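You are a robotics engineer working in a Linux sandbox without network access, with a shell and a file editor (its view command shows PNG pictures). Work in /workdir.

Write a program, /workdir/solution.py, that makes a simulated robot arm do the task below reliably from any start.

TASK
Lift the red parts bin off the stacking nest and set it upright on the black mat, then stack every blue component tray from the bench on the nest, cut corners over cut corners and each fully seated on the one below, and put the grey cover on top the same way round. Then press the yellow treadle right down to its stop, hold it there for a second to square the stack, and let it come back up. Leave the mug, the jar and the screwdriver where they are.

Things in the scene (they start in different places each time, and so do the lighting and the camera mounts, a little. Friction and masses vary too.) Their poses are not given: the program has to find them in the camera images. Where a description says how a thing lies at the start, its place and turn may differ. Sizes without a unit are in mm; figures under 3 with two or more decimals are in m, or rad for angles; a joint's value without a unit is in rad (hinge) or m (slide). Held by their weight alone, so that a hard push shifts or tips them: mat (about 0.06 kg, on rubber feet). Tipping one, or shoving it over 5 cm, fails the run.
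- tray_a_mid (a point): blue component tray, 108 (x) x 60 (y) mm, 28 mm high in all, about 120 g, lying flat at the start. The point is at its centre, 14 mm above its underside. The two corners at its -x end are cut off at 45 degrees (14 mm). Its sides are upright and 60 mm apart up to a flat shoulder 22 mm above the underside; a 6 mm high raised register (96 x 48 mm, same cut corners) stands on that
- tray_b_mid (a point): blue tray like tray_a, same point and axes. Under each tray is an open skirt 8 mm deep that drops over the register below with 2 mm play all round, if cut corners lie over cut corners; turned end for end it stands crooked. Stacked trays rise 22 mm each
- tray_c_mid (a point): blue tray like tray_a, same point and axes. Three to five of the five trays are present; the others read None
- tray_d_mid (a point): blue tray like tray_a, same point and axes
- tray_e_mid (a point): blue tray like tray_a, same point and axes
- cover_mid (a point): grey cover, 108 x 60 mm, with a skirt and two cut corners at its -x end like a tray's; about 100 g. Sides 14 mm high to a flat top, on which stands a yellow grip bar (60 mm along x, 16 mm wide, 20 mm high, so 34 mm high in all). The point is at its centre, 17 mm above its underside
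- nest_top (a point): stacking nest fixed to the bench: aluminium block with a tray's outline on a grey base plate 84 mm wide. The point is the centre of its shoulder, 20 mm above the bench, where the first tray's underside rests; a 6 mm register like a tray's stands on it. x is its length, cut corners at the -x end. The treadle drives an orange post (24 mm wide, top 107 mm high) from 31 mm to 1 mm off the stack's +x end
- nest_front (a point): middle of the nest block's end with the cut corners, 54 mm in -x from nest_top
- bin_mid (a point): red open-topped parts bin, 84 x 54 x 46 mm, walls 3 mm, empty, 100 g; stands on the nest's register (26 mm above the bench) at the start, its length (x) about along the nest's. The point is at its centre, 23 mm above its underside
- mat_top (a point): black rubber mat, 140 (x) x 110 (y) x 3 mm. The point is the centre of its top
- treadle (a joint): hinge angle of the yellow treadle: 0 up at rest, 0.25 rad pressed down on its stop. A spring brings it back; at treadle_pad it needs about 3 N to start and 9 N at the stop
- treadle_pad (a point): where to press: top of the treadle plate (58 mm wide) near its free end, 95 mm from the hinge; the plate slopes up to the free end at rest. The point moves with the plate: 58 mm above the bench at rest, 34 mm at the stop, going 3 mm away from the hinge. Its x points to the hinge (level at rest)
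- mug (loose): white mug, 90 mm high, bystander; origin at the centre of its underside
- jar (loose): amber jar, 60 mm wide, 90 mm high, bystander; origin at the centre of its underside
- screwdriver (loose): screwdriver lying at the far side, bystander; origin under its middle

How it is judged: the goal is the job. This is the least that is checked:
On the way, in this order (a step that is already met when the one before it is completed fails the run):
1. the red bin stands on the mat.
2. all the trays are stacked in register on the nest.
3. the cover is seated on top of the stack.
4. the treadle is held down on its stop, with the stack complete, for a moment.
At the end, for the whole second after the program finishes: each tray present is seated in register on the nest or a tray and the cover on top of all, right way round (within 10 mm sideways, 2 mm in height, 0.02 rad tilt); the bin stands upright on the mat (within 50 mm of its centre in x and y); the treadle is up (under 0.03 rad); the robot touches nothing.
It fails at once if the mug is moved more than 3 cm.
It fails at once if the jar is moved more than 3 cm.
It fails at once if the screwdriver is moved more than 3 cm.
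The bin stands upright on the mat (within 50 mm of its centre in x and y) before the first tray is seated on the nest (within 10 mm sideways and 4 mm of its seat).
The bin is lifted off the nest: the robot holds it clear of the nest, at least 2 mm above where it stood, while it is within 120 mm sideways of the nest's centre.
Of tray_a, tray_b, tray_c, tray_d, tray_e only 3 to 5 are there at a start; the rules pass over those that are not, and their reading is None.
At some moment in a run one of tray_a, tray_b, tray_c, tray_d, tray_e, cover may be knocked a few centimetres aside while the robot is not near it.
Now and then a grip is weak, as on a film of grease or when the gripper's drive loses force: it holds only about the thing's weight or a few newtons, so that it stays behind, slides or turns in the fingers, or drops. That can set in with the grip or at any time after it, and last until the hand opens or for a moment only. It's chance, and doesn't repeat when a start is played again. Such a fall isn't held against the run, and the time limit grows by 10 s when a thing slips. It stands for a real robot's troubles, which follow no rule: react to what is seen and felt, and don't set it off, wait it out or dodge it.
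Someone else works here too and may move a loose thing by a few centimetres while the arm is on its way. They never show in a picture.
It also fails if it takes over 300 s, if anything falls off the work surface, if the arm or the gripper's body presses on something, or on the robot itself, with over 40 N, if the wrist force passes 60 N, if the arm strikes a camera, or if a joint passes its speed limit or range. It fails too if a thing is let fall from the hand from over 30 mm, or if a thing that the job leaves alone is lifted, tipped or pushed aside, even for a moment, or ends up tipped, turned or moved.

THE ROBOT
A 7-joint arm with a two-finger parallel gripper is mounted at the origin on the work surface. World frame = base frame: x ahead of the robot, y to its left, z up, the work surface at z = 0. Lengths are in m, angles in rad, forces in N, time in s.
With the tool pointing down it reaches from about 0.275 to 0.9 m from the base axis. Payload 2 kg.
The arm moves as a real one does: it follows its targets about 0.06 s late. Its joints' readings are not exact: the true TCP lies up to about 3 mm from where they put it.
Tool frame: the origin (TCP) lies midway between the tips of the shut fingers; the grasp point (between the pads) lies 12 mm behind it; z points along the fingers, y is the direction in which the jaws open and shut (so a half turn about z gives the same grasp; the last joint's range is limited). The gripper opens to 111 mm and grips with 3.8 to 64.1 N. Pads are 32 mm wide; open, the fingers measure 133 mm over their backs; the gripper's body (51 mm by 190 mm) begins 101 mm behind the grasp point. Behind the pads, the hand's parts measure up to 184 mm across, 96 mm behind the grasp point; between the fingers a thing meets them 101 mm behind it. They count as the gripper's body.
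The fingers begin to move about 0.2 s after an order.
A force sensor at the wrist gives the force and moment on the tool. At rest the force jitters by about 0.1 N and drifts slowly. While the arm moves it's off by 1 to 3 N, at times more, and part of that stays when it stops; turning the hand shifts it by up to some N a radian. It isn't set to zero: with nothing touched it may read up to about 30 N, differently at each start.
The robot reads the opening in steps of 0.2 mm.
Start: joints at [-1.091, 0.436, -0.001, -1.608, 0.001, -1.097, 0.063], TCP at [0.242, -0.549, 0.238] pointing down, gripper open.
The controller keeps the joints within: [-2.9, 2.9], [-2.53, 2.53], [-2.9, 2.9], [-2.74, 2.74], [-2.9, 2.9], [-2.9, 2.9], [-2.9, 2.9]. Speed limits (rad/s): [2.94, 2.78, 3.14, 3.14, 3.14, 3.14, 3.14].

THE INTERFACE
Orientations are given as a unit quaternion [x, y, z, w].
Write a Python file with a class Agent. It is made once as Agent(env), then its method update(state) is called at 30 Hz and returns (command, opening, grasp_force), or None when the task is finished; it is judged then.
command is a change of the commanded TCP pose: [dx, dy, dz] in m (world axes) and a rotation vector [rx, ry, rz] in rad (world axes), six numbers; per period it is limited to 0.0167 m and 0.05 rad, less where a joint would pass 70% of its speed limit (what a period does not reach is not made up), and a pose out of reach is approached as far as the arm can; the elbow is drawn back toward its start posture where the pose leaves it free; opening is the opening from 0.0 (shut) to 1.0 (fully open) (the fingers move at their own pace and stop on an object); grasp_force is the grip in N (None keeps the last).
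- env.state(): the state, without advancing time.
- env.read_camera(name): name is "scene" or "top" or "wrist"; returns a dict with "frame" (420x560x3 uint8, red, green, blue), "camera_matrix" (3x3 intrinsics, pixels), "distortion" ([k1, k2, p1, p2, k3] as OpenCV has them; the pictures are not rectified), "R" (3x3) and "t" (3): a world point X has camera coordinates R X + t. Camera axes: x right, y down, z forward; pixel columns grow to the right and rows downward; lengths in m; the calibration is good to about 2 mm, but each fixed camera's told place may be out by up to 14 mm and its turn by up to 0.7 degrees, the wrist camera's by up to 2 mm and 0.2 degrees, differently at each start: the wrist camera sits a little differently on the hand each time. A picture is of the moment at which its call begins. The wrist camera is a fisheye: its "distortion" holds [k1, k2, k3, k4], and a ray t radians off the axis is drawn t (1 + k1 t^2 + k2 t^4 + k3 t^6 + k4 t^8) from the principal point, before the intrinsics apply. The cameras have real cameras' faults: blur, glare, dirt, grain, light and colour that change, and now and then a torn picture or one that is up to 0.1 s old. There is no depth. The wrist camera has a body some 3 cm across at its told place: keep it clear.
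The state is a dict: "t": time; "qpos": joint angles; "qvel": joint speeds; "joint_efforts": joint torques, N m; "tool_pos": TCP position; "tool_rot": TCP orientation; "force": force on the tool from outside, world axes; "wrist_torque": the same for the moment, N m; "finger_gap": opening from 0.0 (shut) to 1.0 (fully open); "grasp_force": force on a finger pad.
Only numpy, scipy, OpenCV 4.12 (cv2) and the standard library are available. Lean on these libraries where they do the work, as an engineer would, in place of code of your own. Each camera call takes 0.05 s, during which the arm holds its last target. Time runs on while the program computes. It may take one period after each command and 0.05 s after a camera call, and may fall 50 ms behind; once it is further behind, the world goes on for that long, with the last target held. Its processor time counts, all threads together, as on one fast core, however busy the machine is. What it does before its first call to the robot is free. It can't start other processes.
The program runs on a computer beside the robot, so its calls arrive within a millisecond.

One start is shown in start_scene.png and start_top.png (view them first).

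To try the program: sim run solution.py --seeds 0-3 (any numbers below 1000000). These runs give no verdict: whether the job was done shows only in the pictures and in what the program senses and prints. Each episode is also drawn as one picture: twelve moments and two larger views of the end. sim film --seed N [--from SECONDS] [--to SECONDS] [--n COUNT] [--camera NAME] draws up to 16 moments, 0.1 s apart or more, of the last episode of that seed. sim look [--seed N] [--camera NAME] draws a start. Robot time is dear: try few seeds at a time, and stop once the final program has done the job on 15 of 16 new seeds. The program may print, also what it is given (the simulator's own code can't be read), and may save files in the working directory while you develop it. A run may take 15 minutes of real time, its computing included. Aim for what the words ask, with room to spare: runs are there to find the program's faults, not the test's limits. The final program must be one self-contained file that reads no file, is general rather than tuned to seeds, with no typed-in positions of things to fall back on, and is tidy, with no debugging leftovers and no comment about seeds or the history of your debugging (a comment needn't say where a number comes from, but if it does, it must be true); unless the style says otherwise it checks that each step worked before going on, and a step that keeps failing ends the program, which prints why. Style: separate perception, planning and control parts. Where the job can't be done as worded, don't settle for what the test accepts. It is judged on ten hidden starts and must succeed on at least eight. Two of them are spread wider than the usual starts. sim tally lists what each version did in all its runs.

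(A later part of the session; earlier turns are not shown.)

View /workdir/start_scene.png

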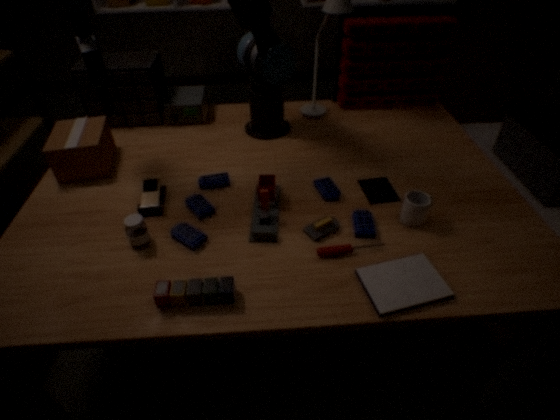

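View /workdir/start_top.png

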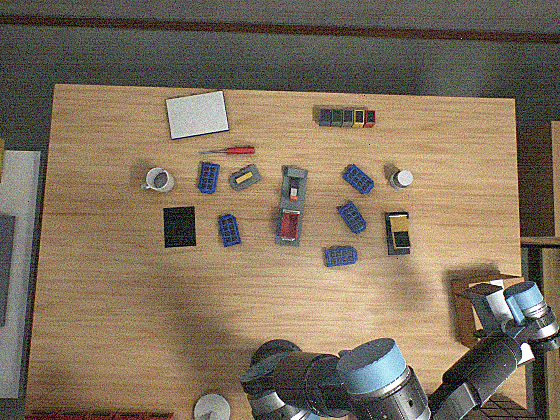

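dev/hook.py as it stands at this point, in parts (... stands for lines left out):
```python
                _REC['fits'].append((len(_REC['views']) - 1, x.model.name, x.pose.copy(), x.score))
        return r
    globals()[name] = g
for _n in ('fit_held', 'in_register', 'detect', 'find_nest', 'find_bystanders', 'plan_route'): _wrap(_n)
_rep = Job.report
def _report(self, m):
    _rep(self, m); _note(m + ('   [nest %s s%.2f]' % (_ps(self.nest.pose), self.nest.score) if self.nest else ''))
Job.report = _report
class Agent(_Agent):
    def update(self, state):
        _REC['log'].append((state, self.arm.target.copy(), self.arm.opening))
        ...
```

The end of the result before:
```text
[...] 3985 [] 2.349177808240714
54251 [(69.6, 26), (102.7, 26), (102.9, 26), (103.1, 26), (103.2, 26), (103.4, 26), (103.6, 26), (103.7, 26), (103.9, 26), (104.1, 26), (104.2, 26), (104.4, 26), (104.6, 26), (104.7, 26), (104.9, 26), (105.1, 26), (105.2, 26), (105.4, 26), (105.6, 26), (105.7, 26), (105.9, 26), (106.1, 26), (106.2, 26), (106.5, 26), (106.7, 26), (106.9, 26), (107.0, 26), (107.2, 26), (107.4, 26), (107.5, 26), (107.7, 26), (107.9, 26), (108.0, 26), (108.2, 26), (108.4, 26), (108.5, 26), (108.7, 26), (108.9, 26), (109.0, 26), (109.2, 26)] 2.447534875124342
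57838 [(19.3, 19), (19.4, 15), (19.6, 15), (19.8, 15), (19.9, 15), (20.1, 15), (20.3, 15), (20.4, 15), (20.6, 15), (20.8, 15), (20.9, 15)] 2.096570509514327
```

```bash
cd /workdir/dev; cat > t8.py <<'E'
from viz import *
import solution as S, re
def fitb(model,start,views,play=FLAT,reaches=(5,4,3,2,1.5,1.5),sb=0.3):
    axes=np.kron(np.eye(2),start[:3,:3]); G=model.groups
    prior=np.zeros((6+G,6+G)); prior[:6,:6]=axes/play**2@axes.T; prior[6:,6:]=np.eye(G)/sb**2
    T=start
    for reach in reaches:
        found=np.vstack([measure_edges(model,T,v,reach) for v in views]); offset,strength,group=found[:,6:].T
        J=np.c_[found[:,:6],np.eye(G)[group.astype(int)]]
        step=np.zeros(6+G); pull=prior@np.r_[difference(start,T),np.zeros(G)]
        for scale in (reach/2,reach/3,reach/4):
            w=strength/(1+((offset-J@step)/scale)**2)/(reach/3)**2
            step=np.linalg.solve(J.T*w@J+prior,J.T@(w*offset)+pull)
        T=moved(T,step[:6])
    return T,step[6:]
for k in (81027,3985,54251,57838):
    R=load(k); txt=open(f'../data/r_{k}.txt').read()
    m=re.search(r'v(\d+) tray seated at level 1   \[nest (\S+) (\S+) (\S+)  (\S+)',txt); iv=int(m[1]); N=pose(*[float(m[i])*MM for i in (2,3,4)],float(m[5]))
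    V=[rview(R,9),rview(R,10)]; print(k,'nest',ps(N))
    plate=box(-70,205,42)
    for h in (8,10):
        M=Model('n',plate,10,10).prism(plate,0,h,BLUER).lines([CUT_OUTLINE],20,ANY)
        T,b=fitb(M,N,V,LEVEL); print('  h',h,ps(T),b)
    for nm,M in (('block',Model('n',plate,10,10).lines([CUT_OUTLINE],20,ANY)),('plate',Model('n',plate,10,10).prism(plate,0,10,BLUER))):
        T,b=fitb(M,N,V,LEVEL); print('  ',nm,ps(T),b, '| no bloat',ps(fit(M,N,V,LEVEL).pose))
    v=rview(R,iv); T,b=fitb(TRAY,raised(N,0.02),[v],LEVEL); print('   tray1',ps(raised(T,-0.02)),b,'| no bloat',ps(raised(fit(TRAY,raised(N,0.02),[v],LEVEL).pose,-0.02)))
    for m in re.finditer(r'v(\d+)   held (tray|cover) (\S+) (\S+) (\S+)  (\S+)',txt):
        v=rview(R,int(m[1])); M=TRAY if m[2]=='tray' else COVER
        T,b=fitb(M,v.hand@pose(*[float(m[i])*MM for i in (3,4,5)],float(m[6])),[v],LEVEL); print('     ',m[2],m[3],m[4],m[5],'->',ps(inverse(v.hand)@T)[:16],b)
E
python3 t8.py; grep -h -e "detect mat" ../data/r_*.txt
```

```text
81027 nest 569.5 -27.4 -0.8  -0.017 0.000 0.000
  h 8 569.7 -27.4 1.9  -0.017 0.000 -0.000 [-0.13 -0.22]
  h 10 569.7 -27.3 1.0  -0.017 -0.000 -0.000 [-0.28 -0.14]
   block 569.7 -27.3 2.3  -0.016 0.000 -0.000 [-0.27] | no bloat 569.4 -27.4 0.6  -0.016 0.000 0.000
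   plate 569.7 -27.4 -0.4  -0.017 0.000 -0.000 [-0.08] | no bloat 569.6 -27.4 -0.9  -0.017 0.000 -0.000
   tray1 569.6 -28.2 0.1  -0.017 -0.000 0.000 [0.24 0.13] | no bloat 570.1 -28.1 1.7  -0.017 -0.000 0.000
      tray -0.1 -0.9 -6.4 -> -0.3 -0.9 -7.1   [0.09 0.18]
      tray 0.8 -0.8 -5.2 -> 0.7 -0.8 -5.3  0 [0.   0.05]
      tray 0.8 -0.8 -4.9 -> 0.7 -0.8 -5.3  0 [0.02 0.15]
      tray -0.0 -1.0 -5.2 -> -0.1 -1.0 -5.4   [-0.01  0.07]
      tray 0.2 -0.9 -4.5 -> -0.1 -0.9 -5.4   [0.07 0.24]
      tray -0.0 -0.9 -6.0 -> -0.2 -1.0 -6.3   [-0.02  0.16]
      tray 0.1 -0.9 -5.7 -> -0.2 -0.9 -6.5   [0.05 0.27]
      tray -0.1 -0.9 -6.1 -> -0.4 -0.9 -6.8   [0.04 0.22]
      tray -0.1 -0.9 -6.3 -> -0.4 -0.9 -7.0   [0.01 0.25]
      tray -0.0 -0.8 -5.3 -> -0.4 -0.9 -6.4   [0.15 0.21]
      tray -0.2 -0.9 -6.0 -> -0.5 -0.9 -6.6   [-0.    0.21]
      tray 0.0 -0.9 -6.7 -> -0.4 -1.0 -7.7   [0.14 0.22]
      tray 0.9 -0.8 -5.0 -> 0.8 -0.8 -5.3  0 [0.05 0.07]
      tray 0.8 -0.8 -5.0 -> 0.7 -0.9 -5.4  - [-0.01  0.15]
      cover -0.3 -0.9 -17.8 -> -0.2 -0.9 -17.7  [-0.01  0.03]
      cover -1.1 -1.2 -19.2 -> -1.0 -1.2 -19.2  [-0.01  0.04]
3985 nest 534.1 -56.6 -0.1  0.045 -0.000 0.000
  h 8 534.0 -56.6 0.9  0.045 -0.001 -0.000 [ 0.14 -0.1 ]
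  h 10 534.0 -56.6 -0.7  0.045 -0.001 -0.000 [0.08 0.13]
   block 533.7 -56.5 -0.7  0.048 -0.000 -0.000 [0.17] | no bloat 533.8 -56.5 0.4  0.049 -0.000 -0.000
   plate 534.3 -56.6 -0.3  0.046 -0.000 0.000 [0.05] | no bloat 534.3 -56.6 0.0  0.046 -0.000 -0.000
   tray1 533.8 -57.0 0.5  0.044 -0.000 -0.000 [0.04 0.11] | no bloat 533.9 -57.0 1.0  0.044 -0.000 -0.000
      tray 0.0 -0.6 -5.3 -> -0.2 -0.6 -5.9   [0.04 0.19]
      tray 0.2 -0.5 -4.9 -> -0.2 -0.6 -5.8   [0.05 0.24]
      tray -0.0 -0.6 -5.3 -> -0.2 -0.6 -5.6   [-0.08  0.19]
      tray 0.8 -0.4 -4.8 -> 0.8 -0.4 -4.8  - [-0.12  0.13]
      tray 0.8 -0.4 -4.6 -> 0.7 -0.4 -4.9  0 [-0.09  0.2 ]
      tray 0.3 -0.4 -5.2 -> 0.2 -0.4 -5.4  - [-0.02  0.1 ]
      tray 0.3 -0.5 -5.3 -> 0.2 -0.5 -5.5  - [-0.07  0.17]
      tray -0.4 -0.6 -5.8 -> -0.4 -0.6 -5.8   [-0.13  0.15]
      tray -0.4 -0.6 -5.8 -> -0.3 -0.6 -5.7   [-0.18  0.16]
      tray -0.2 -0.7 -5.4 -> -0.4 -0.7 -5.9   [0.02 0.14]
      tray -0.5 -0.6 -5.9 -> -0.5 -0.6 -6.0   [-0.08  0.15]
      cover 1.0 -0.4 -17.2 -> 0.8 -0.4 -16.2   [-0.09  0.06]
      cover 1.7 -0.6 -17.4 -> 1.6 -0.6 -17.4   [ 0.01 -0.06]
      cover 0.7 -0.6 -19.5 -> 0.7 -0.6 -18.4   [-0.05  0.08]
54251 nest 546.9 75.8 1.1  0.091 -0.000 0.000
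  h 8 546.7 75.8 1.7  0.091 -0.001 -0.000 [0.16 0.1 ]
  h 10 546.7 75.8 0.2  0.091 -0.001 -0.000 [0.09 0.26]
   block 546.4 76.0 1.6  0.093 -0.000 -0.000 [0.2] | no bloat 546.6 76.1 3.0  0.093 -0.000 -0.000
   plate 547.0 75.8 0.3  0.091 -0.000 -0.000 [0.1] | no bloat 547.1 75.8 1.0  0.091 -0.000 -0.000
   tray1 547.2 75.5 1.1  0.093 -0.000 0.000 [-0.02  0.1 ] | no bloat 547.3 75.5 1.4  0.094 -0.000 0.000
      tray -0.5 -1.1 -5.5 -> -0.8 -1.2 -6.4   [0.06 0.29]
      tray -0.9 -1.2 -6.6 -> -1.0 -1.2 -6.7   [-0.09  0.14]
      tray 0.4 -0.9 -5.5 -> 0.3 -0.9 -5.7  0 [0.01 0.08]
      tray 0.5 -1.0 -5.6 -> 0.4 -1.0 -5.7  0 [-0.09  0.12]
      tray -0.3 -1.0 -5.8 -> -0.4 -1.0 -6.2   [-0.05  0.16]
      tray -0.2 -1.1 -8.2 -> -0.1 -1.1 -7.9   [-0.22  0.11]
      tray 0.3 -0.9 -5.3 -> -0.1 -1.0 -6.3   [0.12 0.28]
      tray -0.0 -1.0 -6.0 -> -0.2 -1.0 -6.3   [-0.06  0.14]
      tray 0.5 -0.9 -5.4 -> 0.4 -0.9 -5.6  - [-0.06  0.2 ]
      tray 0.4 -1.1 -5.9 -> 0.4 -1.0 -5.8  0 [-0.25  0.12]
      cover 0.6 -1.0 -17.6 -> 0.9 -1.0 -17.2   [-0.04  0.06]
      cover -0.2 -1.0 -19.3 -> -0.5 -1.0 -19.4  [-0.02  0.03]
57838 nest 565.9 44.7 1.9  0.114 -0.000 0.000
  h 8 566.3 44.8 3.9  0.113 0.000 -0.000 [ 0.05 -0.53]
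  h 10 566.2 44.9 3.2  0.114 -0.000 -0.000 [-0.12 -0.46]
   block 566.2 44.9 3.9  0.115 0.000 0.000 [-0.52] | no bloat 565.3 44.6 0.2  0.116 0.000 0.000
   plate 566.3 44.8 2.0  0.114 -0.000 0.000 [0.04] | no bloat 566.3 44.8 2.3  0.114 -0.000 -0.000
   tray1 566.0 44.5 2.7  0.113 -0.000 -0.000 [0.01 0.15] | no bloat 566.2 44.5 3.1  0.114 -0.000 -0.000
      tray 0.2 -0.4 -5.3 -> 0.0 -0.5 -5.7  - [0.01 0.18]
      tray 0.3 -0.4 -4.8 -> 0.1 -0.4 -5.6  - [0.04 0.27]
      tray -0.4 -0.6 -6.2 -> -0.5 -0.6 -6.5   [-0.07  0.2 ]
      tray -0.6 -0.5 -6.8 -> -0.6 -0.5 -6.5   [-0.18  0.25]
      tray 0.2 -0.4 -5.8 -> 0.2 -0.4 -5.8  - [-0.08  0.08]
      tray 0.1 -0.5 -6.0 -> 0.2 -0.4 -5.8  - [-0.13  0.2 ]
      tray 0.2 -0.4 -5.2 -> -0.2 -0.5 -6.2   [0.11 0.25]
      tray -0.0 -0.5 -5.7 -> -0.2 -0.5 -6.2   [-0.01  0.2 ]
      cover 0.4 -0.4 -19.2 -> 0.1 -0.4 -18.4   [-0.01  0.  ]
      cover 0.2 -0.7 -20.2 -> -0.7 -0.7 -20.3  [-0.01  0.01]
   6.9 v3   detect mat 385.5 460.2 -1.7  -3.073 0.000 0.000 s0.97
   6.9 v3   detect mat 513.5 -316.5 1.9  -3.114 0.000 -0.000 s0.88
   6.9 v3   detect mat 547.7 -467.7 3.5  -0.095 -0.000 0.000 s0.92
   6.9 v3   detect mat 539.5 415.4 -2.2  3.115 -0.000 0.000 s0.92
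```

```bash
cd /workdir/dev; python3 - <<'E'
from ed import Ed
e=Ed()
e.rep("from scipy import fft\n","from scipy import fft\nfrom scipy.optimize import linear_sum_assignment\n")
e.span("def fit(model, start","def best(",'''def fit(model, start, views, play=FLAT, reaches=(5, 4, 3, 2, 1.5, 1.5)):
    """Move the model from its start until its edges lie on the views' (robust Gauss-Newton).

    Blur and glare make outlines look a little larger or smaller, which would pass for a change
    of height, so each group of edges has a swell, in pixels, that is fitted along with the pose.
    """
    axes = np.kron(np.eye(2), start[:3, :3])
    prior = block_diag(axes / play ** 2 @ axes.T, np.eye(model.groups) / 0.3 ** 2)
    T = start
    for reach in reaches:
        found = np.vstack([measure_edges(model, T, view, reach) for view in views])
        offset, strength, group = found[:, 6:].T
        member = np.eye(model.groups)[group.astype(int)]
        J = np.c_[found[:, :6], member]
        step, pull = np.zeros(len(prior)), prior[:, :6] @ difference(start, T)
        for scale in (reach / 2, reach / 3, reach / 4):
            weight = strength / (1 + ((offset - J @ step) / scale) ** 2) / (reach / 3) ** 2
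            step = np.linalg.solve(J.T * weight @ J + prior, J.T @ (weight * offset) + pull)
        T = moved(T, step[:6])
    hit = strength * np.exp(-0.5 * ((offset - J[:, :6] @ step[:6]) / 0.6) ** 2)
    return Thing(model, T, float(np.mean(hit @ member / np.maximum(member.sum(0), 12))))


''')
e.rep("from scipy.optimize","from scipy.linalg import block_diag\nfrom scipy.optimize")
e.rep("FLAT = np.array([0.05, 0.05, 2 * MM, 0.001, 0.001, 0.5])\nLEVEL = np.array([0.05, 0.05, 20 * MM, 0.001, 0.001, 0.5])\nPITCHING = np.array([0.05, 0.05, 20 * MM, 0.001, 0.2, 0.5])",
      "FLAT = np.array([0.05, 0.05, 1.5 * MM, 0.0005, 0.0005, 0.5])\nLEVEL = np.array([0.05, 0.05, 10 * MM, 0.0005, 0.0005, 0.5])\nPITCHING = np.array([0.05, 0.05, 10 * MM, 0.0005, 0.1, 0.5])")
e.rep("FREE = np.array([0.05, 0.05, 20 * MM, 0.2, 0.2, 0.5])","FREE = np.array([0.05, 0.05, 10 * MM, 0.1, 0.1, 0.5])")

i=e.s.index("WRIST_RANGE = 2.7")
e.s=e.s[:i]+'''WRIST_RANGE = 2.7       # of the last joint's 2.9, leaving room for the elbow's swing
REACH = 0.31, 0.82      # distances from the base at which the arm moves with ease
HEADROOM = 12 * MM


@dataclass
class Grip:
    """How a kind of part is held."""
    width: float        # between the jaws
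    height: float       # of the finger tips over the part's underside
    plays: tuple        # gaps worth trying between an open finger and the part, widest first
    slip: float         # a shift in the fingers greater than the camera's doubt about it


GRIPS = {TRAY: Grip(60 * MM, 6 * MM, (9 * MM, 6 * MM, 3 * MM), 4 * MM),
         COVER: Grip(16 * MM, 18 * MM, (24 * MM, 18 * MM, 12 * MM), 4.5 * MM),
         BIN: Grip(54 * MM, 20 * MM, (11 * MM, 7 * MM, 4 * MM), 9 * MM)}

# What stands on the nest's plate, as obstacles.
NEST_FIXTURES = (Model("block", CUT_OUTLINE, 26, 0), Model("post", box(84, 96, 13), 107, 0),
                 Model("drive", box(96, 205, 34), 55, 0))


def wrist_angle(hand):
    """The last joint's angle, roughly, with the hand at this pose and the elbow at rest."""
    x, y = hand[:2, 3]
    return wrap(np.arctan2(y, x) + 0.038 / np.hypot(x, y) - angles(hand)[0])


def with_wrist(x, y, z, wrist, pitch=0.0, roll=0.0):
    """The hand pose at a place for a given angle of the last joint."""
    return pose(x, y, z, wrist_angle(pose(x, y)) - wrist, pitch, roll)


def hand_path(start, goal, shares):
    """Poses along the straight line between two hand poses, with the wrist kept in its range."""
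    a, b = [np.r_[T[:3, 3], wrist_angle(T), angles(T)[1:]] for T in (start, goal)]
    return [with_wrist(*(a + share * (b - a))) for share in shares]


def easier_turn(hand):
    return min(hand, hand @ HALF_TURN, key=lambda T: abs(wrist_angle(T)))


def clear_of(model, hand):
    """The hand drawn straight back from a grip until the finger tips are well clear of the part."""
    return hand @ pose(z=model.height - GRIPS[model].height + 20 * MM)


def viewpoint(hand, height):
    """A hand pose that has the camera, not the fingers, above the given one."""
    place = apply(level_at(hand, 0), np.array([-70 * MM, -15 * MM, 0]))[:2]
    place *= np.clip(np.linalg.norm(place), *REACH) / np.linalg.norm(place)
    wrist = wrist_angle(hand) + wrap(wrist_angle(pose(*place, 0, angles(hand)[0])) - wrist_angle(hand))
    return with_wrist(*place, height, np.clip(wrist, -WRIST_RANGE, WRIST_RANGE))


@dataclass
class Grasp:
    hand: np.ndarray
    opening: float
    room: float         # least gap between an open finger and another thing


def plan_grasp(thing, obstacles):
    """A grip across the thing's middle, or nearer an end if the fingers lack room there.

    The hand faces the same way as the thing where the wrist allows, as it must at the nest.
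    """
    grip = GRIPS[thing.model]
    near = [other for other in obstacles if other is not thing and apart(other.pose, thing.pose) < 0.3]
    finger = box(-FINGER_WIDTH / 2, FINGER_WIDTH / 2, FINGER_THICKNESS / 2)
    options = []
    for shift in np.array([0, -10, 10, -20, 20]) * MM:
        for play in grip.plays:
            hand = thing.pose @ pose(x=shift, z=grip.height)
            fingers = [finger + [0, side * (grip.width + FINGER_THICKNESS + 2 * play) / 2] for side in (-1, 1)]
            lowest = hand[2, 3] + (np.vstack(fingers) @ hand[2, :2]).min()
            hand = hand @ pose(z=max(3 * MM - lowest, 0))
            room = min([separation(footprint(hand, shape), other.footprint)
                        for shape in fingers for other in near if other.top > hand[2, 3] - 2 * MM], default=1)
            merit = min(room, 4 * MM) + 0.3 * play - 0.15 * abs(shift)
            options.append((merit, Grasp(hand, grip.width + 2 * play, room)))
    grasp = max(options, key=lambda option: option[0])[1]
    if thing.model is BIN or abs(wrist_angle(grasp.hand)) > WRIST_RANGE:
        grasp.hand = easier_turn(grasp.hand)
    return grasp


def lies_under(thing, others):
    return any(other.top > thing.top + 6 * MM and separation(other.footprint, thing.footprint) < -2 * MM
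               for other in others)


def next_part(parts, nest, obstacles):
    """The part to take first: one that is uncovered, has room for the fingers and is near the nest."""
    return min(parts, key=lambda thing: apart(thing.pose, nest.pose) + 10 * lies_under(thing, parts)
               + 100 * max(3 * MM - plan_grasp(thing, obstacles).room, 0))


def carrying_height(held, start, goal, obstacles):
    """Hand height at which the held part and the fingers clear all that lies between two poses."""
    fingers = box(-FINGER_WIDTH / 2, FINGER_WIDTH / 2, GRIPS[held.model].width / 2 + FINGER_THICKNESS)
    outline = cv2.convexHull(np.float32(np.vstack([held.footprint, fingers])))[:, 0]
    top = 0.0
    for hand in hand_path(start, goal, np.linspace(0, 1, 16)):
        shape = footprint(hand, outline)
        for other in obstacles:
            # Loose things may have been knocked since they were seen; the mug has a handle.
            margin = 70 * MM if other.model in GRIPS and other.top < 50 * MM else (
                40 * MM if other.model in BYSTANDERS else 10 * MM)
            if other.top > top and separation(shape, other.footprint) < margin:
                top = other.top
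    lowest = held.pose[2, 3] + (held.model.outline @ held.pose[2, :2]).min()
    return top + HEADROOM - min(lowest, 0)


def plan_route(held, start, goals, obstacles):
    """The lowest short route to one of several hand poses, as (hand height, poses on the way)."""
    routes = []
    for goal in goals:
        middle, = hand_path(start, goal, [0.5])
        inward = -middle[:2, 3] / np.linalg.norm(middle[:2, 3])
        detours = [pose(*inward * step) @ middle for step in (0.08, 0.16)]
        detours = [via for via in detours
                   if np.linalg.norm(via[:2, 3]) > REACH[0] and abs(wrist_angle(via)) < WRIST_RANGE]
        crowded = any(separation(footprint(goal, held.footprint), other.footprint) < 0 for other in obstacles)
        for way in [[goal]] + [[via, goal] for via in detours]:
            legs = list(zip([start] + way, way))
            height = max(carrying_height(held, a, b, obstacles) for a, b in legs)
            routes.append((sum(apart(a, b) + 0.12 for a, b in legs) + 4 * height + 0.2 * crowded, height, way))
    return min(routes, key=lambda route: route[0])[1:]


def free_spot(near, obstacles):
    """The spot of bare bench nearest a pose on which a part can be set down any way round."""
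    radii, bearings = np.meshgrid(np.arange(0.36, 0.62, 0.02), np.arange(-0.76, 0.77, 0.04))
    spots = np.c_[(radii * np.cos(bearings)).ravel(), (radii * np.sin(bearings)).ravel()]
    shapes = [np.float32(other.footprint) for other in obstacles]
    room = np.array([min(-cv2.pointPolygonTest(shape, spot, True) for shape in shapes)
                     for spot in spots.tolist()])
    cost = np.linalg.norm(spots - near[:2, 3], axis=1) + 20 * np.maximum(90 * MM - room, 0)
    return spots[cost.argmin()]


# Places beside the stack, in its frame, from which the camera sees it past a held part.
WAITING_PLACES = pose(-0.05, 0.1), pose(-0.05, -0.1), pose(-0.14, 0)
# Offsets from the planned place at which to try a seat, each a little more than its play.
SEAT_TRIES = 2.4 * MM * np.array([[0, 0], [1, 0], [-1, 0], [0, 1], [0, -1], [1, 1], [-1, 1], [-1, -1], [1, -1]])


# ------------------------------------------------------------------------------------------
# Control
# ------------------------------------------------------------------------------------------

class Setback(Exception):
    """A step did not work and may be tried again."""


class Failure(Exception):
    """The job cannot go on."""


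# Speeds in m/s. The arm is stiff: touching down gives some 2 N for each mm/s.
FAST, BRISK, WARY, GENTLE = 0.3, 0.15, 0.02, 0.01
# How near its target the hand must rest for a picture or a grip.
FINE, ROUGH = 0.4 * MM, 1.5 * MM


class Arm:
    """Motions as generators that yield one command per period."""

    GRIP_FORCE, HARD_GRIP_FORCE = 35.0, 64.0
    CRASH_FORCE = 15.0
    TURN_SPEED = 1.2

    def __init__(self, env):
        self.env = env
        self.forces = deque(maxlen=6)
        self.sense(env.state())
        self.target = self.hand
        self.opening = self.gap
        self.grip_force = self.GRIP_FORCE
        self.held_gap = None        # the jaws' gap while something is being carried

    def sense(self, state):
        self.state = state
        self.hand = self.hand_pose(state)
        self.gap = state["finger_gap"] * JAW_SPAN
        self.forces.append(np.asarray(state["force"]))

    @staticmethod
    def hand_pose(state):
        T = pose(*state["tool_pos"])
        T[:3, :3] = Rotation.from_quat(state["tool_rot"]).as_matrix() * [1, -1, -1]
        return T

    def mean_force(self):
        return np.mean(self.forces, 0)

    def step(self, target):
        """Command one period, and watch over what is held."""
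        command, self.target = difference(target, self.target), target
        yield command, min(self.opening / JAW_SPAN, 1.0), self.grip_force
        if self.held_gap is None:
            return
        if self.gap < self.held_gap - 6 * MM:
            self.held_gap = None
            raise Setback("it slipped out of the fingers")
        if self.state["grasp_force"] < 0.85 * self.GRIP_FORCE:
            self.grip_force = self.HARD_GRIP_FORCE

    def wait(self, seconds):
        for _ in range(round(seconds * RATE)):
            yield from self.step(self.target)

    def settle(self, tolerance=FINE):
        """Wait until the hand rests at its target."""
        calm = 0
        for _ in range(RATE):
            yield from self.step(self.target)
            error = np.linalg.norm(difference(self.target, self.hand) * [1, 1, 1, 0.15, 0.15, 0.15])
            calm = calm + 1 if error < tolerance else 0
            if calm == 4:
                return
        if error > 4 * MM:
            self.target = self.hand
            raise Setback("the arm did not reach its target")

    def path(self, goal, speed):
        """One pose per period. The long ramp lasts about one swing of the arm, which damps it."""
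        a, b = self.target, goal
        turn = abs(wrist_angle(b) - wrist_angle(a))
        swing = abs(wrap(np.arctan2(b[1, 3], b[0, 3]) - np.arctan2(a[1, 3], a[0, 3])))
        seconds = max(np.linalg.norm(b[:3, 3] - a[:3, 3]) / speed, (turn + swing) / self.TURN_SPEED,
                      np.linalg.norm(angles(b)[1:] - angles(a)[1:]) / 0.5)
        ramp = np.convolve(np.ones(15 if speed > WARY else 5), np.ones(4))
        pace = np.convolve(np.ones(int(seconds * RATE) + 1), ramp)
        return hand_path(a, b, np.cumsum(pace) / pace.sum())

    def move(self, goal, speed=FAST):
        """Move through free space."""
        if (yield from self.follow(self.path(goal, speed), self.CRASH_FORCE)):
            raise Setback("the hand ran into something")

    def feel(self, goal, speed, threshold):
        """Move toward the goal until the force changes by the threshold; returns whether it did."""
        return (yield from self.follow(self.path(goal, speed) + [goal] * 3, threshold))

    def follow(self, path, threshold):
        rest, passed = self.mean_force(), deque([self.target], maxlen=6)
        for target in path:
            yield from self.step(target)
            passed.append(target)
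            if np.linalg.norm((self.forces[-1] + self.forces[-2]) / 2 - rest) > threshold:
                # The hand lags its target: call the target back to where the hand was stopped.
                yield from self.step(min(passed, key=lambda T: np.linalg.norm(T[:3, 3] - self.hand[:3, 3])))
                return True
        return False

    def press(self, force, rest, seconds, lowest):
        """Bear down with a steady force, going no lower than the given height."""
        for _ in range(round(seconds * RATE)):
            excess = self.forces[-1][2] - rest[2] - force
            dz = np.clip(0.015 * MM * excess, max(-0.3 * MM, lowest - self.target[2, 3]), 0.3 * MM)
            yield from self.step(raised(self.target, dz))

    def jaws(self, opening):
        """Open or shut, and wait until the fingers stop."""
        self.opening, self.held_gap, self.grip_force = opening, None, self.GRIP_FORCE
        yield from self.wait(0.3)
        gaps = deque(maxlen=4)
        for _ in range(2 * RATE):
            gaps.append(self.gap)
            if len(gaps) == 4 and np.ptp(gaps) < 0.5 * MM:
                return
            yield from self.step(self.target)

    def look(self, tolerance=FINE):
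        """Come to rest and take a picture."""
        yield from self.settle(tolerance)
        first = self.env.read_camera("wrist")
        hand = self.hand_pose(self.env.state())
        return View([first, self.env.read_camera("wrist"), self.env.read_camera("wrist")], hand, self.gap)


# ------------------------------------------------------------------------------------------
# The job
# ------------------------------------------------------------------------------------------

class Job:
    """What is known about the bench, and the steps that change it."""

    TRIES = 6
    SWEEP_HEIGHT = 0.22

    def __init__(self, arm):
        self.arm = arm
        self.nest = self.mat = self.treadle = None
        self.bystanders = []
        self.loose = []                 # trays, cover and bin, unless held or stacked
        self.stack = []                 # from the nest upward
        self.held = None                # its pose is in the hand's frame
        self.tray_count = 0
        self.trays_recounted = False
        self.stack_in_doubt = False
        self.sweeps = 0

    def report(self, message):
        print(f"{self.arm.state['t']:6.1f} s  {message}")

    def run(self):
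        try:
            yield from self.attempt("survey the bench", self.survey)
            yield from self.attempt("move the bin to the mat", self.move_bin)
            yield from self.attempt("measure the nest", self.measure_nest)
            yield from self.build_stack()
            self.report("done")
        except Failure as failure:
            self.report(f"giving up: {failure}")

    def build_stack(self):
        """Stack and square the parts, and mend the stack if it is then found disturbed."""
        for _ in range(self.TRIES):
            while not self.covered():
                yield from self.attempt("stack the next part", self.stack_next)
            yield from self.attempt("press the treadle", self.press_treadle)
            yield from self.attempt("inspect the stack", self.inspect_stack)
            if self.covered():
                return
            self.report("the stack has been disturbed")
        raise Failure("the stack does not stay together")

    def attempt(self, name, step):
        """Run a step until it works."""
        for tries in range(self.TRIES):
            try:
                if tries:
                    yield from self.recover()
                return (yield from step())
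            except Setback as setback:
                self.report(f"could not {name}: {setback}")
        raise Failure(f"could not {name} in {self.TRIES} tries")

    def recover(self):
        """After a setback: put down what is held, free the hand and look at the stack if need be."""
        arm = self.arm
        yield from arm.wait(0.3)
        if self.held and arm.held_gap is not None:
            yield from self.set_aside()
        elif self.held:
            self.loose.append(Thing(self.held.model, level_at(arm.hand @ self.held.pose, 0)))
            self.stack_in_doubt |= apart(arm.hand, self.nest.pose) < 0.1
            self.held = None
        elif arm.opening == 0 and arm.gap > 5 * MM:
            yield from arm.jaws(arm.gap + 12 * MM)
        if tilt(arm.target) > 0.05:
            yield from arm.move(arm.target @ pose(z=40 * MM), BRISK)
        if self.stack_in_doubt:
            yield from self.inspect_stack()

    # -- what is where ---------------------------------------------------------------------

    def parts(self, model):
        return [thing for thing in self.loose if thing.model is model]

    def covered(self):
        return bool(self.stack) and self.stack[-1].model is COVER

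    def obstacles(self):
        fixtures = [Thing(model, self.nest.pose) for model in NEST_FIXTURES]
        return [self.nest, self.mat, self.treadle] + fixtures + self.bystanders + self.loose + self.stack

    def travel_height(self):
        if self.nest is None:
            return self.SWEEP_HEIGHT
        return max(thing.top for thing in self.obstacles()) + 25 * MM

    def seat(self, level=None):
        """Where the underside of the part at a level of the stack (by default the next) belongs.

        That is over the part below, but drawn a little toward the nest so the stack stays plumb.
        """
        level = len(self.stack) if level is None else level
        below = [raised(self.nest.pose, NEST_SHOULDER - TRAY_RISE)] + [thing.pose for thing in self.stack[:level]]
        height = np.mean([T[2, 3] + (level + 1 - i) * TRAY_RISE for i, T in enumerate(below)])
        drift = np.clip(self.nest.pose[:2, 3] - below[-1][:2, 3], -0.4 * MM, 0.4 * MM)
        return pose(*drift) @ level_at(below[-1], height)

    def sweep(self, stops):
        """Pictures from a row of places across the bench, a little different each time."""
        self.arm.opening = JAW_SPAN
        x = 0.38 + 0.05 * (0, -1, 1)[self.sweeps % 3]
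        self.sweeps += 1
        views = []
        for y in np.linspace(1, -1, stops) * np.copysign(0.09 * stops, self.arm.hand[1, 3]):
            yield from self.travel(pose(x, y, self.SWEEP_HEIGHT))
            views.append((yield from self.arm.look(ROUGH)))
        return views

    def survey(self):
        views = yield from self.sweep(4)
        found = {}
        for model, base in ((BIN, NEST_SHOULDER + REGISTER), (MAT, 0), (TREADLE, 0), (COVER, 0)):
            found[model] = detect(model, views, SEARCH_AREA, 1, base)
            if not found[model]:
                raise Setback(f"the {model.name} is not to be seen")
        trays = detect(TRAY, views, SEARCH_AREA, MOST_TRAYS)
        nest = find_nest(views, found[BIN][0])
        if nest.score < 0.3:
            raise Setback("the nest is not to be seen")
        self.nest, self.mat, self.treadle = nest, found[MAT][0], found[TREADLE][0]
        self.loose = found[BIN] + found[COVER] + trays
        self.tray_count = max(len(trays), FEWEST_TRAYS)
        self.bystanders = find_bystanders(views, self.obstacles())
        self.report(f"found {len(trays)} trays")

    def update_loose(self, model, views, area):
        """Find the loose parts of a kind in an area, moving each known one to its nearest sighting."""
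        seen = detect(model, views, area, MOST_TRAYS if model is TRAY else 1, leaning=True)
        seen = [thing for thing in seen if not self.stack or apart(thing.pose, self.nest.pose) > 55 * MM]
        known, farthest = self.parts(model), 0.13 if model is TRAY else 2.0
        gaps = np.array([[apart(old.pose, new.pose) for old in known] for new in seen])
        gaps = np.minimum(gaps.reshape(len(seen), len(known)), farthest)
        for i, j in zip(*linear_sum_assignment(gaps)):
            if gaps[i, j] < farthest:
                known[j].pose, seen[i] = seen[i].pose, known[j]
        self.loose += [thing for thing in seen if thing not in known]
        return seen

    def search_bench(self, model):
        self.update_loose(model, (yield from self.sweep(3)), SEARCH_AREA)

    def find_part(self, model):
        if not self.parts(model):
            yield from self.search_bench(model)
        if not self.parts(model):
            raise Setback(f"no loose {model.name} is to be seen lying right way up")
        return next_part(self.parts(model), self.nest, self.obstacles())

    def relocate(self, thing):
        """Look again at a part and its neighbours, which may have moved; returns the picture."""
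        view = yield from self.look_down_on(plan_grasp(thing, self.obstacles()).hand)
        if thing.pose[2, 3] > 15 * MM:
            again = fit_resting(thing.model, thing.pose, [view])
            if again.score > 0.7:
                thing.pose = again.pose
                return view
            seen = detect(thing.model, [view], around(thing.pose, 60 * MM), 1, thing.pose[2, 3], leaning=True)
            if seen:
                thing.pose = fit_resting(thing.model, seen[0].pose, [view]).pose
                return view
            self.stack_in_doubt = True
        area = around(thing.pose, 0.18)
        seen = self.update_loose(thing.model, [view], area)
        if thing.model is TRAY:
            self.update_loose(COVER, [view], area)
        if thing not in seen:
            self.loose.remove(thing)
            raise Setback(f"the {thing.model.name} is not where it was")
        if lies_under(thing, seen):
            raise Setback(f"the {thing.model.name} lies under another")
        return view

    def inspect_stack(self):
        """Find how much of the stack still stands, and any part that lies unseated on it."""
        view = yield from self.look_down_on(self.nest.pose)
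        self.stack_in_doubt = False
        if self.covered() and in_register(fit_resting(COVER, self.stack[-1].pose, [view]), self.stack[-1].pose):
            return
        area = around(self.nest.pose, 60 * MM)
        seen = [fit_resting(model, thing.pose, [view])
                for model in (TRAY, COVER, BIN) for level in range(len(self.stack) + 1)
                for thing in detect(model, [view], area, 1, self.seat(level)[2, 3] + 3 * MM, leaning=True)]
        if not seen:
            if self.covered():
                self.stack.pop()
            elif fit(NEST, self.nest.pose, [view]).score > 0.7:
                self.stack.clear()
            return
        top = best(seen)
        level = int(np.clip((top.pose[2, 3] - self.seat(0)[2, 3]) / TRAY_RISE + 0.3, 0, len(self.stack)))
        if level < len(self.stack) and in_register(top, self.stack[level].pose):
            del self.stack[level + 1:]
        else:
            del self.stack[level:]
            self.loose = [thing for thing in self.loose
                          if thing.model is not top.model or apart(thing.pose, top.pose) > 60 * MM] + [top]

    # -- moving about ----------------------------------------------------------------------

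    def travel(self, goal):
        """Take the empty hand to a pose, passing over everything."""
        arm, height = self.arm, self.travel_height()
        if arm.target[2, 3] < height - 10 * MM:
            yield from arm.move(level_at(arm.target, height))
        yield from arm.move(level_at(goal, max(height, goal[2, 3])))
        if goal[2, 3] < height:
            yield from arm.move(goal, BRISK)

    def look_down_on(self, place):
        yield from self.travel(viewpoint(place, self.travel_height()))
        if self.arm.gap < 0.75 * JAW_SPAN:
            yield from self.arm.jaws(JAW_SPAN)
        return (yield from self.arm.look(ROUGH))

    def carry(self, goals):
        """Take the held part over the handiest of several poses, no higher than it need be."""
        arm, grip = self.arm, self.held.pose
        height, way = plan_route(self.held, arm.target, [T @ inverse(grip) for T in goals], self.obstacles())
        if len(self.bystanders) < len(BYSTANDERS):
            height = max(height, max(model.height for model in BYSTANDERS) + HEADROOM - grip[2, 3])
        if height > arm.target[2, 3] + 2 * MM:
            yield from arm.move(raised(arm.target, height - arm.target[2, 3]), BRISK)
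        height = arm.target[2, 3]
        for hand in way:
            yield from arm.move(raised(hand, height - hand[2, 3]))
        if way[-1][2, 3] > height:
            yield from arm.move(way[-1], BRISK)

    # -- gripping and letting go -----------------------------------------------------------

    def pick(self, thing):
        """Grip a part, lift it a little and measure how it lies in the hand."""
        arm, model = self.arm, thing.model
        hand = yield from self.line_up(thing)
        if (yield from arm.feel(hand, WARY, 5.0)) and (inverse(hand) @ arm.hand)[2, 3] > 10 * MM:
            raise Setback("something is in the fingers' way")
        yield from arm.jaws(0.0)
        if abs(arm.gap - GRIPS[model].width) > 4 * MM:
            raise Setback(f"the jaws closed to {arm.gap / MM:.0f} mm on the {model.name}")
        grip = inverse(arm.hand) @ thing.pose
        self.loose.remove(thing)
        self.held = Thing(model, pose(grip[0, 3], 0, grip[2, 3], 0 if grip[0, 0] > 0 else np.pi))
        arm.held_gap = arm.gap
        yield from arm.move(raised(arm.target, 14 * MM if tilt(arm.target) < 0.05 else 34 * MM), BRISK)
        self.check_grip((yield from arm.look(ROUGH)))

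    def line_up(self, thing):
        """Bring the open fingers just above a part, measuring it on the way; returns the grip pose."""
        arm, model = self.arm, thing.model
        arm.opening = JAW_SPAN
        far_view = yield from self.relocate(thing)
        grasp = plan_grasp(thing, self.obstacles())
        arm.opening = grasp.opening
        yield from self.travel(clear_of(model, grasp.hand))

        view = yield from arm.look()
        play = LEVEL if tilt(thing.pose) < 0.05 else FREE
        close = fit_either_way(model, thing.pose, [view], play)
        if model is BIN and close.pose[:3, 0] @ thing.pose[:3, 0] < 0:
            close.pose = close.pose @ HALF_TURN
        change = difference(close.pose, thing.pose)
        if close.score < GOOD_FIT or np.linalg.norm(change[:3]) > 10 * MM or abs(change[5]) > 0.1:
            raise Setback(f"the {model.name} has moved")
        if np.linalg.norm(change[:2]) < 3 * MM:
            close = fit(model, close.pose, [view, far_view], play, (2, 1.5, 1.5))
        hand = close.pose @ inverse(thing.pose) @ grasp.hand
        thing.pose = close.pose
        yield from arm.move(clear_of(model, hand) @ pose(z=-14 * MM), BRISK)
        return hand

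    def check_grip(self, view):
        """Measure the part in the hand again; a part that has slid or turned is not held firmly."""
        model, before = self.held.model, self.held.pose
        seen = fit_held(model, before, view)
        if seen.score < 0.4:
            raise Setback(f"the {model.name} is not to be seen in the hand")
        self.held.pose = inverse(view.hand) @ seen.pose
        slip = difference(self.held.pose, before)
        if np.linalg.norm(slip[:3]) > GRIPS[model].slip or np.linalg.norm(slip[3:]) > 0.08:
            raise Setback(f"the {model.name} has slipped in the fingers")
        if model is not TRAY:
            # The hand hides the ends of the cover and the bin: these were measured better unheld.
            self.held.pose = pose(before[0, 3], self.held.pose[1, 3], before[2, 3], angles(self.held.pose)[0])

    def lower(self, goal):
        """Bring the held part down onto a surface at the goal; returns how far above it stopped."""
        arm, hand = self.arm, goal @ inverse(self.held.pose)
        if arm.target[2, 3] > hand[2, 3] + 45 * MM:
            yield from arm.move(raised(hand, 36 * MM), BRISK)
            yield from arm.settle(ROUGH)
        if arm.target[2, 3] < hand[2, 3] + 16 * MM or not (yield from arm.feel(raised(hand, 6 * MM), WARY, 4.0)):
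            yield from arm.feel(raised(hand, -5 * MM), GENTLE, 4.0)
        return arm.hand[2, 3] - hand[2, 3]

    def release(self):
        """Let go, draw the fingers clear and return the part at the pose it was left in."""
        arm, model = self.arm, self.held.model
        thing, self.held = Thing(model, arm.hand @ self.held.pose), None
        self.loose.append(thing)
        yield from arm.jaws(GRIPS[model].width + 2 * GRIPS[model].plays[0])
        yield from arm.move(clear_of(model, arm.target), BRISK)
        return thing

    def set_aside(self):
        """Set the held part on bare bench, turned so that it can be gripped either way round."""
        wrist = wrist_angle(self.arm.target)
        wrist = np.copysign(np.clip(abs(wrist), 0.9, 2.2), wrist)
        goal = with_wrist(*free_spot(self.arm.target, self.obstacles()), 0, wrist)
        goal = goal @ pose(yaw=angles(self.held.pose)[0])
        yield from self.carry([goal])
        yield from self.lower(goal)
        thing = yield from self.release()
        thing.pose = goal
        return thing

    # -- the steps -------------------------------------------------------------------------

    def move_bin(self):
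        arm = self.arm
        yield from self.pick((yield from self.find_part(BIN)))
        in_hand = pose(yaw=angles(self.held.pose)[0])

        # Stop short of the mat, facing it, where the bin does not hide it from the camera.
        x, y = self.mat.pose[:2, 3] - self.nest.pose[:2, 3]
        facing = pose(*self.mat.pose[:2, 3], 0, np.arctan2(y, x))
        yield from self.carry([facing @ pose(x=-0.14) @ in_hand])
        view = yield from arm.look(ROUGH)
        self.check_grip(view)
        self.mat = next(iter(detect(MAT, [view], around(self.mat.pose, 0.1))), self.mat)

        goal = easier_turn(level_at(self.mat.pose, MAT.height)) @ in_hand
        yield from self.carry([goal])
        yield from self.lower(goal)
        placed = yield from self.release()
        view = yield from arm.look(ROUGH)
        seen, mat = fit_resting(BIN, placed.pose, [view]), fit(MAT, self.mat.pose, [view])
        if seen.score < GOOD_FIT or tilt(seen.pose) > 0.25:
            raise Setback("the bin does not stand upright")
        if mat.score < GOOD_FIT or apart(seen.pose, mat.pose) > 25 * MM:
            raise Setback("the bin is not in the middle of the mat")
        self.report("the bin stands on the mat")

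    def measure_nest(self):
        """Fit the bare nest in two close views, one from where the hand will seat the trays."""
        arm = self.arm
        arm.opening = JAW_SPAN
        yield from self.travel(self.nest.pose @ pose(x=-70 * MM, z=60 * MM))
        views = [(yield from arm.look())]
        yield from arm.move(self.nest.pose @ pose(z=60 * MM))
        views.append((yield from arm.look()))
        nest = best([fit(NEST, self.nest.pose @ pose(x=dx * MM), views, LEVEL) for dx in range(-12, 13, 6)])
        if nest.score < GOOD_FIT:
            raise Setback("the nest does not show clearly")
        self.nest = nest

    def stack_next(self):
        """Put the next tray on the stack, or the cover once no tray is left on the bench."""
        arm = self.arm
        if self.tray_count <= len(self.stack) < MOST_TRAYS and not self.trays_recounted:
            self.loose = [thing for thing in self.loose if thing.model is not TRAY]
            yield from self.search_bench(TRAY)
            self.tray_count = min(len(self.stack) + len(self.parts(TRAY)), MOST_TRAYS)
            self.trays_recounted = True
        model = TRAY if len(self.stack) < self.tray_count else COVER
        yield from self.pick((yield from self.find_part(model)))
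        if self.held.pose[0, 0] < 0:
            yield from self.pick((yield from self.set_aside()))

        above = raised(self.seat(), REGISTER + 7 * MM)
        yield from self.carry([above @ place for place in WAITING_PLACES])
        view = yield from arm.look(ROUGH)
        self.check_grip(view)
        if self.stack and not in_register(fit(TRAY, self.stack[-1].pose, [view]), self.stack[-1].pose):
            self.stack_in_doubt = True
            raise Setback("the top of the stack is not as it was left")
        yield from arm.move(above @ inverse(self.held.pose))
        yield from self.seat_held()

        placed = yield from self.release()
        view = yield from (arm.look() if model is TRAY else self.look_down_on(self.nest.pose))
        seen = fit_resting(model, placed.pose, [view])
        if not in_register(seen, self.seat()):
            raise Setback(f"the {model.name} is not seated")
        self.loose.remove(placed)
        self.stack.append(seen)
        self.report(f"{model.name} seated at level {len(self.stack)}")

    def seat_held(self):
        """Lower the held part over the register below, trying places nearby if it lands on top."""
        arm, name = self.arm, self.held.model.name
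        for dx, dy in SEAT_TRIES:
            goal = self.seat() @ pose(dx, dy)
            if dx or dy:
                yield from arm.move(level_at(goal @ inverse(self.held.pose), arm.target[2, 3]), WARY)
            yield from arm.settle()
            height = yield from self.lower(goal)
            if height < -3.5 * MM:
                yield from self.release()
                raise Setback(f"the {name} gave way in the fingers")
            if height < REGISTER / 2:
                return
            yield from arm.move(raised(arm.target, max(REGISTER - height, 0) + 3 * MM), BRISK)
        self.stack_in_doubt = True
        raise Setback(f"the {name} does not drop into its seat")

    def press_treadle(self):
        arm = self.arm
        view = yield from self.look_down_on(easier_turn(self.treadle.pose))
        self.treadle = best([self.treadle, fit(TREADLE, self.treadle.pose, [view])])
        arm.opening = 0.0
        # The plate carries the finger tips away from the hinge as it goes down.
        up = easier_turn(level_at(self.treadle.pose, PAD_AT_REST + 12 * MM) @ pose(x=8 * MM))
        down = easier_turn(level_at(self.treadle.pose, PAD_AT_STOP) @ pose(x=2 * MM))
        yield from self.travel(up)
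        yield from arm.settle(ROUGH)
        rest, lowest = arm.mean_force(), raised(down, -8 * MM)
        if not (yield from arm.feel(raised(down, 5 * MM), WARY, 16.0)):
            yield from arm.feel(lowest, GENTLE / 2, 7.0)
        yield from arm.press(18.0, rest, 2.0, lowest[2, 3])
        force, height = (arm.mean_force() - rest)[2], arm.hand[2, 3]
        yield from arm.follow(arm.path(up, 2 * WARY), np.inf)
        arm.opening = JAW_SPAN
        view = yield from self.look_down_on(up)
        if force < 13 or abs(height - PAD_AT_STOP) > 6 * MM:
            raise Setback(f"the treadle went down to {height / MM:.0f} mm with {force:.0f} N")
        if fit(TREADLE, self.treadle.pose, [view]).score < 0.4:
            raise Setback("the treadle has not come back up")
        self.report(f"treadle held on its stop with {force:.0f} N")


class Agent:
    def __init__(self, env):
        self.arm = Arm(env)
        self.steps = Job(self.arm).run()

    def update(self, state):
        self.arm.sense(state)
        return next(self.steps, None)
'''
e.save()
e=Ed('hook.py')
e.rep("class Agent(_Agent):","""_low = Job.lower
def _lower(self, goal):
    h = yield from _low(self, goal); _note('  lower -> %.2f' % (h * 1e3)); return h
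Job.lower = _lower
class Agent(_Agent):""")
e.rep("'find_bystanders', ","'find_bystanders', 'fit_resting', ")
e.save()
E
cat > t9.py <<'E'
from viz import *
import re
for k in (81027,3985,54251,57838):
    R=load(k); V=[rview(R,i) for i in range(4)]; K=[]
    for m,n,b in ((BIN,1,0.026),(MAT,1,0),(TREADLE,1,0),(COVER,1,0),(TRAY,5,0)): K+=detect(m,V,SEARCH_AREA,n,b)
    K.append(find_nest(V,K[0])); K+=find_bystanders(V,K)
    print(k,' '.join('%s %.2f z%.1f'%(t.model.name,t.score,t.pose[2,3]*1e3) for t in K)); print(ps(K[-4].pose))
    v=rview(R,8); F=best([fit(MAT,K[1].pose@pose(x,y),[v]) for x in np.arange(-.04,.041,.01) for y in np.arange(-.04,.041,.01)]); B=fit_resting(BIN,v.hand@pose(z=-0.066),[v])
    print('  mat',ps(F.pose),F.score,'bin',ps(B.pose),B.score)
    txt=open(f'../data/r_{k}.txt').read(); iv=int(re.search(r'v(\d+) cover seated',txt)[1]); v=rview(R,iv); n=int(re.search(r'cover seated at level (\d)',txt)[1])
    C=fit_resting(COVER,raised(K[-4].pose,0.02+0.022*(n-1)),[v]); print('  cover',ps(C.pose),C.score,'flip',fit(COVER,C.pose@HALF_TURN,[v]).score)
    print('  treadle',[round(fit(TREADLE,K[2].pose,[rview(R,i)]).score,2) for i in (iv+1,iv+2)])
E
python3 t9.py
```

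```text
81027 bin 0.67 z23.6 mat 0.90 z-0.4 treadle 0.73 z2.1 cover 0.78 z2.6 tray 0.96 z-0.3 tray 0.90 z-1.9 tray 0.84 z-0.6 tray 0.82 z0.4 tray 0.94 z0.4 nest 0.53 z-0.4 mug 1.31 z0.0 jar 1.56 z0.0 screwdriver 1.74 z0.0
575.2 -28.8 -0.4  -0.017 -0.000 -0.000
  mat 538.6 414.8 -0.4  3.113 0.000 0.000 0.9824494633315141 bin 540.1 414.4 -3.9  -0.024 -0.000 0.000 0.8187856690581583
  cover 572.3 -29.2 132.4  -0.004 -0.000 -0.000 0.8224749705263104 flip 0.7478852791197544
  treadle [0.92, 0.93]
3985 bin 0.66 z25.3 mat 0.96 z-1.0 treadle 0.76 z2.6 cover 0.89 z0.4 tray 0.97 z-0.1 tray 0.98 z0.4 tray 0.95 z0.4 tray 0.89 z-0.1 tray 0.94 z0.6 nest 0.64 z-0.4 mug 1.29 z0.0 jar 1.57 z0.0 screwdriver 1.75 z0.0
535.5 -57.8 -0.4  0.044 -0.000 0.000
  mat 401.4 450.6 -0.6  -3.074 0.000 0.000 0.8261000513949628 bin 392.1 461.2 5.9  -3.066 0.117 -0.005 0.8880423978833896
  cover 535.2 -59.1 131.3  0.034 -0.000 0.000 0.8882233368336 flip 0.8110153197932923
  treadle [0.94, 0.95]
54251 bin 0.67 z26.8 mat 0.87 z2.6 treadle 0.81 z0.1 cover 0.94 z2.3 tray 0.95 z1.4 tray 0.89 z1.2 tray 0.93 z1.4 tray 0.97 z0.6 tray 0.84 z1.4 nest 0.55 z1.4 mug 1.47 z0.0 jar 1.56 z0.0 screwdriver 1.62 z0.0
549.2 75.2 1.4  0.092 -0.000 -0.000
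  mat 493.7 -326.3 2.2  0.028 -0.000 0.000 0.9345425968011611 bin 516.5 -316.2 5.7  -3.118 0.000 0.000 0.8993252186444769
  cover 548.1 73.7 130.9  0.089 -0.000 0.000 0.7928279045147525 flip 0.7284375651085293
  treadle [0.94, 0.94]
57838 bin 0.76 z26.5 mat 0.91 z4.0 treadle 0.73 z0.6 cover 0.96 z3.5 tray 0.97 z0.9 tray 0.90 z3.5 tray 0.88 z3.7 tray 0.94 z2.8 nest 0.47 z-2.3 mug 1.52 z0.0 jar 1.57 z0.0 screwdriver 1.66 z0.0
579.5 45.5 -2.3  0.115 -0.000 0.000
  mat 578.4 -449.6 3.2  -0.103 -0.000 0.000 0.6607738478657365 bin 550.6 -469.0 5.5  3.047 0.058 0.029 0.8956855921522011
  cover 573.9 45.0 113.1  -3.030 -0.000 0.000 0.7182696040605132 flip 0.8596544930675328
  treadle [0.92, 0.92]
```

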